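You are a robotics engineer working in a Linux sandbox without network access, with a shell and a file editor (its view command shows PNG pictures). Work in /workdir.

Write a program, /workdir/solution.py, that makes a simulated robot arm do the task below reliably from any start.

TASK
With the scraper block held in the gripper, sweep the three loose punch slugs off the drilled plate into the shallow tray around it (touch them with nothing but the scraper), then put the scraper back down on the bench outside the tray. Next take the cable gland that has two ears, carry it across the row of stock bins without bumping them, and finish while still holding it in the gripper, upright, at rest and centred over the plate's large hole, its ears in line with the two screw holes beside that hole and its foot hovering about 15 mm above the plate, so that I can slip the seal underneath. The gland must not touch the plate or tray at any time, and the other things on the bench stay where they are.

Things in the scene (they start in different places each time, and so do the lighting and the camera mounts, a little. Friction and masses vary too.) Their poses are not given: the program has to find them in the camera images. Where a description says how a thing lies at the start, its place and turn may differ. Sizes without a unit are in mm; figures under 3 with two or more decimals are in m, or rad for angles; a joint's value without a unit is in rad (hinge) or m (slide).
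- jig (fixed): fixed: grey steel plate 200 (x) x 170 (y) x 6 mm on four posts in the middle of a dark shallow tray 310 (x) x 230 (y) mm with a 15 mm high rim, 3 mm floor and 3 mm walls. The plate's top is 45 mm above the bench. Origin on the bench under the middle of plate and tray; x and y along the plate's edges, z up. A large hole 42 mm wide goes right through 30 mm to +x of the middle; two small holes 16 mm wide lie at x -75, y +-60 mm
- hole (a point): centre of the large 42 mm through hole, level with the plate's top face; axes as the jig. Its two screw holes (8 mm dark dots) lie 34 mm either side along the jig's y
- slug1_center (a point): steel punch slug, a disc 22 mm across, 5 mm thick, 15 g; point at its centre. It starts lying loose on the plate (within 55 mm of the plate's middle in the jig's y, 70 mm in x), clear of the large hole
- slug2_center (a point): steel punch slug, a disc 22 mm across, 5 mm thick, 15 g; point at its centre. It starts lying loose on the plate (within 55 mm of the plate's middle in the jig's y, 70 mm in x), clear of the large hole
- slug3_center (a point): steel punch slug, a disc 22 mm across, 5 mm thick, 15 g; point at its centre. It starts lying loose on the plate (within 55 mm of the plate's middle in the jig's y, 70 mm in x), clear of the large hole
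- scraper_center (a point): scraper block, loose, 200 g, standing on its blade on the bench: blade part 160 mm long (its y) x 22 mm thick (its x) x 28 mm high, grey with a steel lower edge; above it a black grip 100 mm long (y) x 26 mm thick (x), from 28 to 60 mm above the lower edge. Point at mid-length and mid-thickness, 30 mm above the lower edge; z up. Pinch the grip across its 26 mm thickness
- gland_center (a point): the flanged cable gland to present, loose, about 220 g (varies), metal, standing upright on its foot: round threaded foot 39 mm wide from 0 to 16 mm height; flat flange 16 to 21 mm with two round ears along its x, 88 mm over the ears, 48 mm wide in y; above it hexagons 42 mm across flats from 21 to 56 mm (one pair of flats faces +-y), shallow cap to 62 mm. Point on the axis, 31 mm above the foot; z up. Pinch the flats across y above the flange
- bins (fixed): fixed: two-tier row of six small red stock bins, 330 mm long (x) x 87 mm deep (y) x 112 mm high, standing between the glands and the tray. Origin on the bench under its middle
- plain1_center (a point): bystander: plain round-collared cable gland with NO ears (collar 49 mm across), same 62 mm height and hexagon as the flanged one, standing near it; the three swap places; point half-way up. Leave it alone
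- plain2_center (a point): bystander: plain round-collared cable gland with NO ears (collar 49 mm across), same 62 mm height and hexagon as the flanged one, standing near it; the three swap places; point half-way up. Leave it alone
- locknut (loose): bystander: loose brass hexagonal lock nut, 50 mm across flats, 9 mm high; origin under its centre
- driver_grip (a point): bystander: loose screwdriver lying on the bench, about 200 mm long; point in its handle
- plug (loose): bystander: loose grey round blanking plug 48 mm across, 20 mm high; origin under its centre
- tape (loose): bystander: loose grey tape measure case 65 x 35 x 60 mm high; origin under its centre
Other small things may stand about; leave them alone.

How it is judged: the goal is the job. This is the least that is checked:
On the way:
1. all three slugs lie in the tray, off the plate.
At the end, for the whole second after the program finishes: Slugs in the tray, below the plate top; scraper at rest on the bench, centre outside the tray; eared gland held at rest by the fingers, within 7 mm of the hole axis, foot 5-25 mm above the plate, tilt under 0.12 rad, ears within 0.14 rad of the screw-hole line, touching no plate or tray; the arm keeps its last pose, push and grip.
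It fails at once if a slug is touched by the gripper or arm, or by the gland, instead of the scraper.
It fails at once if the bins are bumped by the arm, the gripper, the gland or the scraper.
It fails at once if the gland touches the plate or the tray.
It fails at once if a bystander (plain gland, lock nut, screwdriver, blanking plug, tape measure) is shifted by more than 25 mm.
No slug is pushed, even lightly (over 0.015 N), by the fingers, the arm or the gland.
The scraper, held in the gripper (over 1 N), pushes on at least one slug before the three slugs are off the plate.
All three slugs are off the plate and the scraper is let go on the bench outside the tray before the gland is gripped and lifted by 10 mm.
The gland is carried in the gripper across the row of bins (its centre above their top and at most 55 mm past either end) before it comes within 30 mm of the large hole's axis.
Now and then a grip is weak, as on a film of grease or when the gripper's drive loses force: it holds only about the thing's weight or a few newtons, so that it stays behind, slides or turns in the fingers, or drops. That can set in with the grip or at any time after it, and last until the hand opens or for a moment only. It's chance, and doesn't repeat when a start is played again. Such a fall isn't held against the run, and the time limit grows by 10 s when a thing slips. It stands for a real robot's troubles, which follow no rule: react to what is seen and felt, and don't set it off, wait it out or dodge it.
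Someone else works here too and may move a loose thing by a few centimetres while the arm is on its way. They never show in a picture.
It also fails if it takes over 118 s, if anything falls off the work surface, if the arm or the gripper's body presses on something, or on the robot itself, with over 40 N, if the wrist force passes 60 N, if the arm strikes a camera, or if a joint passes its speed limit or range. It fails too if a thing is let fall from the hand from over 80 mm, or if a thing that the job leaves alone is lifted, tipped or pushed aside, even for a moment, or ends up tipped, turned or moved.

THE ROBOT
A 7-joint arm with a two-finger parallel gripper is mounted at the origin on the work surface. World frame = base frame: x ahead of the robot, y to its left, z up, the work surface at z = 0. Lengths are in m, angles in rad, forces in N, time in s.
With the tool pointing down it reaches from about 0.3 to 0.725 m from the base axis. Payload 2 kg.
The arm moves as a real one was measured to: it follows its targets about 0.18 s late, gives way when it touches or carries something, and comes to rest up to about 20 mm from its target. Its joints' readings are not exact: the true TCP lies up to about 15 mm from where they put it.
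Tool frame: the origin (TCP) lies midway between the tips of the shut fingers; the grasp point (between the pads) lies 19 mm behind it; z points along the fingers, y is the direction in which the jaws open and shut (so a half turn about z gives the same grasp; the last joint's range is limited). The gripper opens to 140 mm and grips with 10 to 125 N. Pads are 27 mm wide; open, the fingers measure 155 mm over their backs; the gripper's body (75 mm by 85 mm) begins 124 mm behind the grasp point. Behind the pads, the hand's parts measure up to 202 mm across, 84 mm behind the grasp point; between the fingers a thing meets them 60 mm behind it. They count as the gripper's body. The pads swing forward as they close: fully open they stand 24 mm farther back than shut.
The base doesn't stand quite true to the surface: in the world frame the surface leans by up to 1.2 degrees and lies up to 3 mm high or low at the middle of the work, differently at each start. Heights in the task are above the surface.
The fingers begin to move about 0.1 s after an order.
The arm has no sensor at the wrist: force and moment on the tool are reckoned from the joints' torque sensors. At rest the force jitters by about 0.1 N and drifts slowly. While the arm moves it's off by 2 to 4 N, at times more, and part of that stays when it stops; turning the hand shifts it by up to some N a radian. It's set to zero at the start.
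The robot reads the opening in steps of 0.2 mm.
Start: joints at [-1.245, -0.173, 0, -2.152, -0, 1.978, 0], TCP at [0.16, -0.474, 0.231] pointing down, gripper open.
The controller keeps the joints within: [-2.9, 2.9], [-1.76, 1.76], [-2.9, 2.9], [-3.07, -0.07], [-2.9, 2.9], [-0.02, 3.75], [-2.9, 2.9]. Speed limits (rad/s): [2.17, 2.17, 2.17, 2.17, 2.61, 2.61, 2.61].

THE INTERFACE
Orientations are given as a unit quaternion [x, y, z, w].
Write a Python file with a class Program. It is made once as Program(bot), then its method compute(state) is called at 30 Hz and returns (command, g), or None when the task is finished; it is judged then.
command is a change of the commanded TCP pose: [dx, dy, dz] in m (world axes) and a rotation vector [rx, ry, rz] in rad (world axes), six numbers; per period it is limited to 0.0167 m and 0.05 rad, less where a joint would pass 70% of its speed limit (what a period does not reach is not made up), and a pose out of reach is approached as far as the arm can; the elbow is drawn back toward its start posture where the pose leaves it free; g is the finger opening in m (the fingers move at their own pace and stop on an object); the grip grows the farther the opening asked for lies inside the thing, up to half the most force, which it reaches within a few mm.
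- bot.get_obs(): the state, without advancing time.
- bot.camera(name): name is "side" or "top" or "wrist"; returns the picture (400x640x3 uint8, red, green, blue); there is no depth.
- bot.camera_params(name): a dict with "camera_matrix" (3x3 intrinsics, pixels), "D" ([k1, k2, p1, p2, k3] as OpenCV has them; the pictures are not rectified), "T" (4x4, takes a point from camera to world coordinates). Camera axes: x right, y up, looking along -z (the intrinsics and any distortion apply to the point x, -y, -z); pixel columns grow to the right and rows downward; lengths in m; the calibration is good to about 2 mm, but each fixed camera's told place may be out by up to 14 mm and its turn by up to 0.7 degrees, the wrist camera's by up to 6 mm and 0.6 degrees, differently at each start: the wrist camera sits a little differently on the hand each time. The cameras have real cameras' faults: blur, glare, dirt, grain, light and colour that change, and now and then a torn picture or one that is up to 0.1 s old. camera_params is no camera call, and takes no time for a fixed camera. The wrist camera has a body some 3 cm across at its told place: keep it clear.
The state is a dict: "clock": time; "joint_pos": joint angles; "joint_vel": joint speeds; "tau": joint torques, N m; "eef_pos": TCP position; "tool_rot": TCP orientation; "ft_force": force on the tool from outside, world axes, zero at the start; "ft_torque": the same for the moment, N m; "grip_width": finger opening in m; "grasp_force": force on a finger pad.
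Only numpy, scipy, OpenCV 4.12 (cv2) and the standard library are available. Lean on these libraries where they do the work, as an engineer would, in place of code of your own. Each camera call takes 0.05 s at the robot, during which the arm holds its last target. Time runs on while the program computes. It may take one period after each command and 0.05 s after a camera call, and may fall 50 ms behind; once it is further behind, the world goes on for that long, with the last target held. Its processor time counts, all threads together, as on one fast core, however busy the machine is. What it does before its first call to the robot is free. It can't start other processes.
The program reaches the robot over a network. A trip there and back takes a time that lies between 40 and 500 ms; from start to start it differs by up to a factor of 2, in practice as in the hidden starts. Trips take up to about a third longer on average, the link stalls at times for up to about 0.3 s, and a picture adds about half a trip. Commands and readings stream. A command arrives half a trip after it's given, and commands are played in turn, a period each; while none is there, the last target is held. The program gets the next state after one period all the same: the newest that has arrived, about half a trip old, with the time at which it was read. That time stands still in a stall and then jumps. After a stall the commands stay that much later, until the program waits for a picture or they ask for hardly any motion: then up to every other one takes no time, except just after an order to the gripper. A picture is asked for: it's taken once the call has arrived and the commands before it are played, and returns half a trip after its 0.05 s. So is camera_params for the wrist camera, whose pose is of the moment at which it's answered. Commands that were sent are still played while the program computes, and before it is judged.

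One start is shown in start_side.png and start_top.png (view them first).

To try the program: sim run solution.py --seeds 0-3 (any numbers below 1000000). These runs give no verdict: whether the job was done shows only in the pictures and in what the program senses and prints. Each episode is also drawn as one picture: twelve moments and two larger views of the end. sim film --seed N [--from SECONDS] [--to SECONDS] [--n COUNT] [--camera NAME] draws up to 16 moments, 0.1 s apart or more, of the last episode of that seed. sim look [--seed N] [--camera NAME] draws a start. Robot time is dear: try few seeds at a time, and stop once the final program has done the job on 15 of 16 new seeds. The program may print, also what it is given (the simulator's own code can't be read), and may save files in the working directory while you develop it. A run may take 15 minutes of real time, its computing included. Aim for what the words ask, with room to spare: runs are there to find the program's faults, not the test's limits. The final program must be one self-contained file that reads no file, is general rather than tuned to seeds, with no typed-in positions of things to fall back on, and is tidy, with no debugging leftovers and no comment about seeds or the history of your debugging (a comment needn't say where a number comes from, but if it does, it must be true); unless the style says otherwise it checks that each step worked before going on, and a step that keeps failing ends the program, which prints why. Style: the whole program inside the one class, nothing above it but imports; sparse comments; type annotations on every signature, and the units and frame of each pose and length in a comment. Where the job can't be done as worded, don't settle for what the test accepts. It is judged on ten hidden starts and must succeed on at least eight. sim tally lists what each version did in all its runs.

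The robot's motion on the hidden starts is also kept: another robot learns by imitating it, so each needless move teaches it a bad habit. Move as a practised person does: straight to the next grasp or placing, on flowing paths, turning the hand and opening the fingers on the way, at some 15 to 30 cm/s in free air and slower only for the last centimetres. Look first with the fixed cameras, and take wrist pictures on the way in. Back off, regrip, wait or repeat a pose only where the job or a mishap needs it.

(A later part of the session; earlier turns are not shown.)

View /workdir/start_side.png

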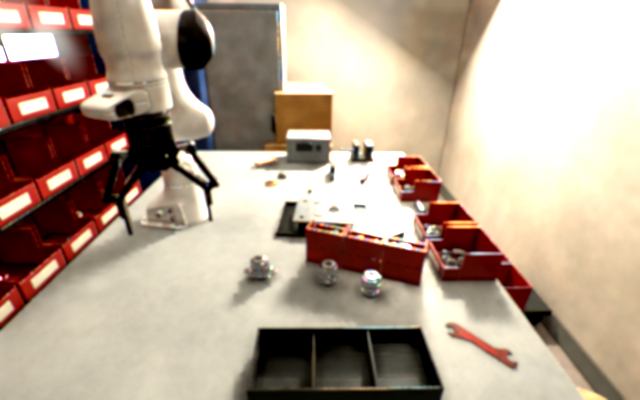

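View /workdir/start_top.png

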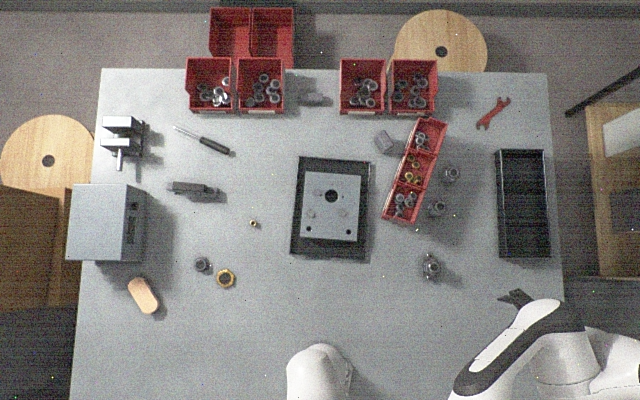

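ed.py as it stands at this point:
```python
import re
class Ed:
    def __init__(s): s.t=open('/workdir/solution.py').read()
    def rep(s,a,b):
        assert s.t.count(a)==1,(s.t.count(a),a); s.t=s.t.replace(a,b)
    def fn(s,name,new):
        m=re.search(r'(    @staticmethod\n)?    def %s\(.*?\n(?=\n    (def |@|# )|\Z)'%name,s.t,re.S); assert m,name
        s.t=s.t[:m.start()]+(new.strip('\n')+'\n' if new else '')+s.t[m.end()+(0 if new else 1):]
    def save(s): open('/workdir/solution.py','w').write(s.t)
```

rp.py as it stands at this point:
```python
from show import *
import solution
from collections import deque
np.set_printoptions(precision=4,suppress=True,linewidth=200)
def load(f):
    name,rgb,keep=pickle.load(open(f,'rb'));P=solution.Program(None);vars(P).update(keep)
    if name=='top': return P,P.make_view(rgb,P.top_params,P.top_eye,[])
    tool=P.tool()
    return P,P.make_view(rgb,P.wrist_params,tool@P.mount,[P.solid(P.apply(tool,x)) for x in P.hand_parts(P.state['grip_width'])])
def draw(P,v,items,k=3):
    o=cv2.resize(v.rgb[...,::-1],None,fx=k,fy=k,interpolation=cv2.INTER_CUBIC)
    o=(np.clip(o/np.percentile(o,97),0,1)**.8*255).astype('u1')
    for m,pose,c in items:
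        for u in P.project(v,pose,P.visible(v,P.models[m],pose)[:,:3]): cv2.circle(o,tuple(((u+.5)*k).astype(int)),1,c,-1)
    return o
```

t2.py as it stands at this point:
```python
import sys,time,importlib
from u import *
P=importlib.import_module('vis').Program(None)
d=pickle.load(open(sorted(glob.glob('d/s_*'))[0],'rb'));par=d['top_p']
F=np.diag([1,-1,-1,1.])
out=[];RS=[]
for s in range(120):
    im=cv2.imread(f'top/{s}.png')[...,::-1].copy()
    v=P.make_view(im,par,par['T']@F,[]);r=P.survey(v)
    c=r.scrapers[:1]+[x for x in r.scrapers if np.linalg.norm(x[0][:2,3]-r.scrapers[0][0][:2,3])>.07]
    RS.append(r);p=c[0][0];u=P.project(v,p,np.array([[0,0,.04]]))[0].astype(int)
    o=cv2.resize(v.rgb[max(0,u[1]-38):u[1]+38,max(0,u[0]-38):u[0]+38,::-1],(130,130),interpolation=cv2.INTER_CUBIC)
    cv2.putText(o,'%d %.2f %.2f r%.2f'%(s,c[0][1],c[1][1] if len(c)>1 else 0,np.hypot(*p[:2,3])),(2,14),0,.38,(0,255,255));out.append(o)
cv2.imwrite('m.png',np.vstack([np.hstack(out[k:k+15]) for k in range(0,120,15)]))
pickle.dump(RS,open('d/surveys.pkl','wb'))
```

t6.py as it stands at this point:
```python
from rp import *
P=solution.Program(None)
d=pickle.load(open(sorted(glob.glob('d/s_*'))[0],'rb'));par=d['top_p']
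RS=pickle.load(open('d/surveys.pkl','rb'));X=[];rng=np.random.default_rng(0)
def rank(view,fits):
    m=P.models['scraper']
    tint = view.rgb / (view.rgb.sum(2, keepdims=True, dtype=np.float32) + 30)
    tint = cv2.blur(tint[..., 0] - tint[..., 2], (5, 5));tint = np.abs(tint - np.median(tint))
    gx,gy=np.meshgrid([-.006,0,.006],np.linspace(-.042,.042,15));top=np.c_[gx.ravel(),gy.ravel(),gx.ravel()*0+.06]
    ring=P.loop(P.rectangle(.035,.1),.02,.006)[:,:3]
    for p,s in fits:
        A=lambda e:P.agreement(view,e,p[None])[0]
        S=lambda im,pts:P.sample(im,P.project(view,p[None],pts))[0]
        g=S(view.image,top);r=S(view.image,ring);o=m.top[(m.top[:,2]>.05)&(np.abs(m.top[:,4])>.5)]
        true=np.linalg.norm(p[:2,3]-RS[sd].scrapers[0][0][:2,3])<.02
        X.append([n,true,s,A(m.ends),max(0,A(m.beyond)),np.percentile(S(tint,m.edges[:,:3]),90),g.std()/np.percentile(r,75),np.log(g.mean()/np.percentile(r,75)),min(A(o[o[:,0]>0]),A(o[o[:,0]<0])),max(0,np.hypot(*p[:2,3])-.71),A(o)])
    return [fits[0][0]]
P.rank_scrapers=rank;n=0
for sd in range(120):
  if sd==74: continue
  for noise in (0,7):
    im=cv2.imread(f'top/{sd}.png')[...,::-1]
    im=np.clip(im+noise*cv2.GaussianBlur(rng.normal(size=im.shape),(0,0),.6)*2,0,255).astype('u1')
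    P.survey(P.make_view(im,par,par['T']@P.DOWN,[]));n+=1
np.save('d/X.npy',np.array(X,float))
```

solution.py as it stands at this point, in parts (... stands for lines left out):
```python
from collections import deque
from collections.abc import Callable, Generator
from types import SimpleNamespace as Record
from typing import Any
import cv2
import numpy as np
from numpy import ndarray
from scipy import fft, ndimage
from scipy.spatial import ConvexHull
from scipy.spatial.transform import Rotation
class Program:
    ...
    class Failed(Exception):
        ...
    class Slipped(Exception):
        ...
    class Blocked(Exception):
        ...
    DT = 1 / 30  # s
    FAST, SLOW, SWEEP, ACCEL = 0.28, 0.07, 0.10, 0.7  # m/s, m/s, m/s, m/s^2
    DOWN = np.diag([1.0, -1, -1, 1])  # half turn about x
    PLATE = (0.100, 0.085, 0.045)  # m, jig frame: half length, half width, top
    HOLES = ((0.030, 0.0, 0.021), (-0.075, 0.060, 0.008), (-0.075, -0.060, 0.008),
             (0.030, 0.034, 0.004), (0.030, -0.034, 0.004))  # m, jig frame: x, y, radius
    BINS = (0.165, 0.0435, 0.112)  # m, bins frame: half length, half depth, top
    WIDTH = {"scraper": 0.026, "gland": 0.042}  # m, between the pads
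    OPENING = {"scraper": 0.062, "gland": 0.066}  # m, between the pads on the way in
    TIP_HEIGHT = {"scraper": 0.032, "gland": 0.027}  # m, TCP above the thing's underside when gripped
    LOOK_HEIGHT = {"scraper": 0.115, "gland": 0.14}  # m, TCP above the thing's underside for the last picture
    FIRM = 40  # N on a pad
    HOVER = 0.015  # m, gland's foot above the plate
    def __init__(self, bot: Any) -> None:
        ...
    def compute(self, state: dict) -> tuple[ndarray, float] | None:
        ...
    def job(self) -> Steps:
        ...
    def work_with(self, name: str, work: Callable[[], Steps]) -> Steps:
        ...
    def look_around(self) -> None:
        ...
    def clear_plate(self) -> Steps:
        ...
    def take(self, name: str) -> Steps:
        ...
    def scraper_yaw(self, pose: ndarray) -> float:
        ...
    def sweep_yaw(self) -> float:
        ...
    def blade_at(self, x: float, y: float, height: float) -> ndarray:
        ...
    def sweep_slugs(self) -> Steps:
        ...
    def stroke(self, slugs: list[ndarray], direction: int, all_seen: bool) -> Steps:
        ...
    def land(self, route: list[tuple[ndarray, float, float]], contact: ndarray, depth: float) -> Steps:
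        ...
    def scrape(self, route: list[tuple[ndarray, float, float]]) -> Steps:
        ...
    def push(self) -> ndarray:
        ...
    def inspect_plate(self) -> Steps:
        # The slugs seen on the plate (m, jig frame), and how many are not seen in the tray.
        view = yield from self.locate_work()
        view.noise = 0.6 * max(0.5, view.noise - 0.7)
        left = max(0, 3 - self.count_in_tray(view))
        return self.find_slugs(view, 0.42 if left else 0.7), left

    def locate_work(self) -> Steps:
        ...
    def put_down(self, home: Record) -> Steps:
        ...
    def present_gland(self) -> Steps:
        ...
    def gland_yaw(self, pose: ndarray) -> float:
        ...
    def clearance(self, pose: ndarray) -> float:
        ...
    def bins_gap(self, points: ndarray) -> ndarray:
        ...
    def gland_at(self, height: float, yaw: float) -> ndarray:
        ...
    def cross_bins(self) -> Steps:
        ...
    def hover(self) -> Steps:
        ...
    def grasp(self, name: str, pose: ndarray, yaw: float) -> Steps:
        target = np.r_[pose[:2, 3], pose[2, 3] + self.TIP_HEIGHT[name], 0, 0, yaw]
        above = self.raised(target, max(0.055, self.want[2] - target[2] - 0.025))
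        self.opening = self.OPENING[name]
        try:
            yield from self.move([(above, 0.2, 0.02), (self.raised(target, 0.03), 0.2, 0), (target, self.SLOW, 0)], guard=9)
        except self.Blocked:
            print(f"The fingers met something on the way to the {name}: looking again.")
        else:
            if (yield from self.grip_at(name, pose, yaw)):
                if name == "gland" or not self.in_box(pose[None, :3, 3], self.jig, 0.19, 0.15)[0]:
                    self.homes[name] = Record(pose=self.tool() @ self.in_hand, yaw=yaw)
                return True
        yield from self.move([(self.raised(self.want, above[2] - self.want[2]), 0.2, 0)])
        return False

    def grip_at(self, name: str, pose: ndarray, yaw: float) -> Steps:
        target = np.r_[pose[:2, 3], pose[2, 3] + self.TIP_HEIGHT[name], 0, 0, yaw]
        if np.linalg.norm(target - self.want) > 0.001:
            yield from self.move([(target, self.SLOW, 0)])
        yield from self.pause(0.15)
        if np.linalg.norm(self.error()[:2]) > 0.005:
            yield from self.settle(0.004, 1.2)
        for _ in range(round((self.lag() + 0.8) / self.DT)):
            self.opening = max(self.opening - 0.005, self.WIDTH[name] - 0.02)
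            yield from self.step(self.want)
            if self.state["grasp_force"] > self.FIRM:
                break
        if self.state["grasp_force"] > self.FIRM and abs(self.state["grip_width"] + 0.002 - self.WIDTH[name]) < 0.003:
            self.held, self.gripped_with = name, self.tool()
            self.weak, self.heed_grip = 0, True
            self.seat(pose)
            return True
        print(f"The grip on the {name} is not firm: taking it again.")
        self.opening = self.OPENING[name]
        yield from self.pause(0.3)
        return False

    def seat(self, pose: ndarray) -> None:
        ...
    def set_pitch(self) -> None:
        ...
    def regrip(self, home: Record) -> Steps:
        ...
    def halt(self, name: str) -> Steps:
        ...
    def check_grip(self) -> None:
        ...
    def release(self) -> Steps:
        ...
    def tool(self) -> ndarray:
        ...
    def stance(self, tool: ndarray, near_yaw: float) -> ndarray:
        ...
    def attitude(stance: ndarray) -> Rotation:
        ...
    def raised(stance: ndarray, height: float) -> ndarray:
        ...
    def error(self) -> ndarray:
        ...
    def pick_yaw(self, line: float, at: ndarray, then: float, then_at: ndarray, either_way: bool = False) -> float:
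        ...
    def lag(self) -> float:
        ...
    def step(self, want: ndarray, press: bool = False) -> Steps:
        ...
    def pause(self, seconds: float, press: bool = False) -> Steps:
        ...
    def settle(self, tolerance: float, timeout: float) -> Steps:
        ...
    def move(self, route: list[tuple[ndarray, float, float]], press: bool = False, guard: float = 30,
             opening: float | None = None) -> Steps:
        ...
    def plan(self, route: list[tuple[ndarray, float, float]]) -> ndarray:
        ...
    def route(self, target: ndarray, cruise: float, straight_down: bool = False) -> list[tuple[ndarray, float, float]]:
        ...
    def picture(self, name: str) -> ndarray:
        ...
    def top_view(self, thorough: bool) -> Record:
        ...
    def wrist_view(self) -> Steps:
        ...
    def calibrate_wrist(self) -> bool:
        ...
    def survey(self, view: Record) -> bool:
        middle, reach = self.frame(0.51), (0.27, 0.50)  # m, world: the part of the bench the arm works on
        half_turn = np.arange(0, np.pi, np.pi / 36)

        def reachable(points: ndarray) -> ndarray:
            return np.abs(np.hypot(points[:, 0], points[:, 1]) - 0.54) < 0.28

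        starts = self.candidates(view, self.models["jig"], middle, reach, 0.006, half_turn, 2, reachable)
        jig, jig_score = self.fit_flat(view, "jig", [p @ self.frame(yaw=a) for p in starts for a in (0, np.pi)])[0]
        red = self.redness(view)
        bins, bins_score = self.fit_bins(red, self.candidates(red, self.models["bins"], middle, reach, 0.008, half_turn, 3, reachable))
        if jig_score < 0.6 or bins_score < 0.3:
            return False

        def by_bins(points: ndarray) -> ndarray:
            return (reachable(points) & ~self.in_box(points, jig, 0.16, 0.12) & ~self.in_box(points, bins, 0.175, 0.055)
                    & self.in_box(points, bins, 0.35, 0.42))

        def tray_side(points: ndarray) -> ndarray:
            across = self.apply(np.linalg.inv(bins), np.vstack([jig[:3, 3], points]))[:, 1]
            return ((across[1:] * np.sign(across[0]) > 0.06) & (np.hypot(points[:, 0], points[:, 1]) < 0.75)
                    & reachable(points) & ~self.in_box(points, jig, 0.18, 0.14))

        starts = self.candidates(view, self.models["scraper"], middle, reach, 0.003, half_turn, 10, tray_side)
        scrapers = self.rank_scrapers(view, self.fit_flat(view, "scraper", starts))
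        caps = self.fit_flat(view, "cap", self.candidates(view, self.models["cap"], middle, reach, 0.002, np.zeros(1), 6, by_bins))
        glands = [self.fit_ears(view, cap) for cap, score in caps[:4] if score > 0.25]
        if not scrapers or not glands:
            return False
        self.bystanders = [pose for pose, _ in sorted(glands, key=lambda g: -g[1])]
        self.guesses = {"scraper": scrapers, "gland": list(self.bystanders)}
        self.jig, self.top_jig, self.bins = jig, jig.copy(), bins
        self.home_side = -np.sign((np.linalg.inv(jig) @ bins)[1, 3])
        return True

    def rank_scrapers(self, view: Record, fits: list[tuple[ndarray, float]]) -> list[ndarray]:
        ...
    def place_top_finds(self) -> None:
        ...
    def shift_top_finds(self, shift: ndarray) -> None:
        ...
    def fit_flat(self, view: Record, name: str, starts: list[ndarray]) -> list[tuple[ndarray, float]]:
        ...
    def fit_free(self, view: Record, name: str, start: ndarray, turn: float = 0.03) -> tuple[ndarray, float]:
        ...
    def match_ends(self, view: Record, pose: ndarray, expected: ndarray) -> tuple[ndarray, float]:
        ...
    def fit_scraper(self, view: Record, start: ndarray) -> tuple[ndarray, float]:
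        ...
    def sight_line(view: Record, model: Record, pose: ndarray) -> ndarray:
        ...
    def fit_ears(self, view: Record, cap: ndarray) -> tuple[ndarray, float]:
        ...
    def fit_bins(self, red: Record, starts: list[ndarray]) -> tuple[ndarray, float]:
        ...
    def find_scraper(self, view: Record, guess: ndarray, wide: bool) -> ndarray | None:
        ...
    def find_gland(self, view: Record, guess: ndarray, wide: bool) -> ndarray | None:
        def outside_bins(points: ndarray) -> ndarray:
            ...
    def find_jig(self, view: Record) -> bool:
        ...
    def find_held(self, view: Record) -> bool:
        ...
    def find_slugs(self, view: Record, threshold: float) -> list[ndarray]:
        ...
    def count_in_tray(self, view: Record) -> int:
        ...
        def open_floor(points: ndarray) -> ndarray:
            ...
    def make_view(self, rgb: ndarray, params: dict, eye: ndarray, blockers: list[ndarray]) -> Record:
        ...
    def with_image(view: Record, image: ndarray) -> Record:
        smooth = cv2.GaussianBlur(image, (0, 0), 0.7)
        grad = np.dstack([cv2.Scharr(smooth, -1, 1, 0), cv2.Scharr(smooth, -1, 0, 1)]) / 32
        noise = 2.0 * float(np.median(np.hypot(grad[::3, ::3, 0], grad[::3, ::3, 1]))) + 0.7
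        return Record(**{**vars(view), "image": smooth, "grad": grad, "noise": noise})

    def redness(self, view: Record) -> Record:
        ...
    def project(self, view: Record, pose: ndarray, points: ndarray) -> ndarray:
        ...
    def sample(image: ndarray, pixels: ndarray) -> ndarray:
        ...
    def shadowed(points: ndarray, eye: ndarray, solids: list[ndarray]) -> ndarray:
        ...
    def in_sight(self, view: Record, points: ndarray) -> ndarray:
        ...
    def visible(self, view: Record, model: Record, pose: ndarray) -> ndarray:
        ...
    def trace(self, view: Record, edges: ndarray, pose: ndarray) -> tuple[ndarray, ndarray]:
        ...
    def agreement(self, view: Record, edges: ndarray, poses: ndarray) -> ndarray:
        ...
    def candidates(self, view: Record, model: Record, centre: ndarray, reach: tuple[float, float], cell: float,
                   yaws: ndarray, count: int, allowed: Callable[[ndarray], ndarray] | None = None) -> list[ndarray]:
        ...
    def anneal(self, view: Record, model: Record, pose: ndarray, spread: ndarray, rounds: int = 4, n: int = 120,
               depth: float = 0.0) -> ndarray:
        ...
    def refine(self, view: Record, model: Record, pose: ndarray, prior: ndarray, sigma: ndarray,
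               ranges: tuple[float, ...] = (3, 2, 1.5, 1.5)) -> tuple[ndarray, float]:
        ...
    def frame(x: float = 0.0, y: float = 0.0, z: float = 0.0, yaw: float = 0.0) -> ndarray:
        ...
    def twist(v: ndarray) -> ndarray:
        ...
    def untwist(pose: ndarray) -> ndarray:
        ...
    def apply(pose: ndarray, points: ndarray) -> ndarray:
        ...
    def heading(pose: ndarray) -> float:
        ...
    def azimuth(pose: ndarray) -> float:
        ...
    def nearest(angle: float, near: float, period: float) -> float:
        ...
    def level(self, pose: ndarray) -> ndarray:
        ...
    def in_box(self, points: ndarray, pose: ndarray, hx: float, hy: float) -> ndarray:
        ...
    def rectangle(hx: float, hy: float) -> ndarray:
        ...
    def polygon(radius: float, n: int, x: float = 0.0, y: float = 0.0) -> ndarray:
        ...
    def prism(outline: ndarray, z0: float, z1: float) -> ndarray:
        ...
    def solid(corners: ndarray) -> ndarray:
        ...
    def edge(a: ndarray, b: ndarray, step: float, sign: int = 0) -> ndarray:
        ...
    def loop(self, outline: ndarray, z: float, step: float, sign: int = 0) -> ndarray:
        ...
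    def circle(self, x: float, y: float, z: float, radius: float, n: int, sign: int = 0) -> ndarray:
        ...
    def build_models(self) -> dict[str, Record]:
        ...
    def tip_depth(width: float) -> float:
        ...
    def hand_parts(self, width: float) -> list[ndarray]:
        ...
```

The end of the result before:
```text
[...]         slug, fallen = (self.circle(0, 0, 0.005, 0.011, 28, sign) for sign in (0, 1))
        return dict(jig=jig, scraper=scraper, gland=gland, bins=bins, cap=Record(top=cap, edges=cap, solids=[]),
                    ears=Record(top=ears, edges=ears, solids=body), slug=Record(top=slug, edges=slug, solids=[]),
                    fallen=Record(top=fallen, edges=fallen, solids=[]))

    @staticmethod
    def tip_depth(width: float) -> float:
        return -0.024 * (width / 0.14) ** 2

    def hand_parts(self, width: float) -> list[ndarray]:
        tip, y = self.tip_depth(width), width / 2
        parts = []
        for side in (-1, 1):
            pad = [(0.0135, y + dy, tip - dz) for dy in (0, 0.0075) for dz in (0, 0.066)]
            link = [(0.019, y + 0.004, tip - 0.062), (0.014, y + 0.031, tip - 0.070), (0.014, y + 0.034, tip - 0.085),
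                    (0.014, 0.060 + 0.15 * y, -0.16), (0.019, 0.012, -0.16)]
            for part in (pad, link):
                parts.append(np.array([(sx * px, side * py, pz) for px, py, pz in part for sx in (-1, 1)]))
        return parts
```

```bash
cd /workdir; python3 - <<'E'
from ed import Ed
e=Ed()
e.rep('''        def tray_side(points: ndarray) -> ndarray:
            across = self.apply(np.linalg.inv(bins), np.vstack([jig[:3, 3], points]))[:, 1]
            return ((across[1:] * np.sign(across[0]) > 0.06) & (np.hypot(points[:, 0], points[:, 1]) < 0.75)
                    & reachable(points) & ~self.in_box(points, jig, 0.18, 0.14))
''','''        self.home_side = -np.sign((np.linalg.inv(jig) @ bins)[1, 3])  # along the jig's y, away from the bins

        def tray_side(points: ndarray) -> ndarray:
            return ((self.apply(np.linalg.inv(jig), points)[:, 1] * self.home_side > 0) & reachable(points)
                    & (np.hypot(points[:, 0], points[:, 1]) < 0.75) & ~self.in_box(points, jig, 0.18, 0.14))
''')
e.rep("        self.home_side = -np.sign((np.linalg.inv(jig) @ bins)[1, 3])\n        return True","        return True")
e.rep('''        noise = 2.0 * float(np.median(np.hypot(grad[::3, ::3, 0], grad[::3, ::3, 1]))) + 0.7
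        return Record(**{**vars(view), "image": smooth, "grad": grad, "noise": noise})''','''        grain = 2.0 * float(np.median(np.hypot(grad[::3, ::3, 0], grad[::3, ::3, 1])))
        noise = grain + np.clip(np.median(smooth[::3, ::3]) / 170, 0.25, 0.7)
        return Record(**{**vars(view), "image": smooth, "grad": grad, "grain": grain, "noise": noise})''')
e.rep("view.noise = 0.6 * max(0.5, view.noise - 0.7)","view.noise = 0.6 * max(0.5, view.grain)")
e.save()
E
cat > t12.py <<'E'
from rp import *
P=solution.Program(None)
d=pickle.load(open(sorted(glob.glob('d/s_*'))[0],'rb'));par=d['top_p']
fe=P.fit_ears;rows=[];RS=pickle.load(open('d/surveys.pkl','rb'));bad=[]
for sd in range(120):
    G=[]
    def f(v,c):
        r=fe(v,c);G.append(r);return r
    P.fit_ears=f
    v=P.make_view(cv2.imread(f'top/{sd}.png')[...,::-1].copy(),par,par['T']@P.DOWN,[]);P.survey(v)
    e=np.linalg.norm(P.guesses['scraper'][0][:2,3]-RS[sd].scrapers[0][0][:2,3])
    if e>.03:bad.append((sd,round(e,3)))
    G.sort(key=lambda g:-g[1]);rows.append((G[0][1]-(G[1][1] if len(G)>1 else 0),sd,G,v))
print('scraper differs',bad)
rows.sort(key=lambda r:r[0]);print([(r[1],round(float(r[0]),2)) for r in rows[:30]]);out=[]
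for m,sd,G,v in rows[:21]:
    t=[]
    for k in range(3):
        o=np.zeros((200,200,3),'u1')
        if k<len(G):
            u=P.project(v,G[k][0],np.array([[0,0,.03]]))[0].astype(int);o=cv2.resize(v.rgb[u[1]-20:u[1]+20,u[0]-20:u[0]+20,::-1],(200,200),interpolation=cv2.INTER_CUBIC)
            for q in P.project(v,G[k][0],np.array([[.034,0,.021],[-.034,0,.021]])):cv2.circle(o,tuple(((q-u+20.5)*5).astype(int)),2,(0,0,255),-1)
            cv2.putText(o,'%d %.2f'%(sd,G[k][1]),(2,14),0,.5,(0,255,0))
        t.append(o)
    out.append(np.hstack(t+[np.zeros((200,20,3),'u1')]))
cv2.imwrite('m.png',np.vstack([np.hstack(out[k:k+3]) for k in range(0,21,3)]))
E
OMP_NUM_THREADS=1 python3 t12.py
```

View /workdir/m.png

```text
scraper differs [(4, np.float64(0.076)), (9, np.float64(0.035)), (13, np.float64(0.238)), (20, np.float64(0.033)), (46, np.float64(0.039)), (54, np.float64(0.061)), (56, np.float64(0.031)), (74, np.float64(0.296)), (77, np.float64(0.215)), (89, np.float64(0.261)), (91, np.float64(0.044)), (106, np.float64(0.036)), (116, np.float64(0.033)), (117, np.float64(0.037))]
[(48, 0.0), (69, 0.01), (89, 0.01), (21, 0.01), (115, 0.02), (78, 0.02), (83, 0.03), (73, 0.04), (99, 0.04), (59, 0.05), (96, 0.05), (39, 0.05), (29, 0.05), (33, 0.06), (17, 0.06), (76, 0.07), (19, 0.07), (105, 0.08), (104, 0.08), (51, 0.08), (64, 0.09), (32, 0.09), (61, 0.1), (86, 0.1), (112, 0.11), (35, 0.11), (14, 0.12), (23, 0.12), (60, 0.12), (81, 0.13)]
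```

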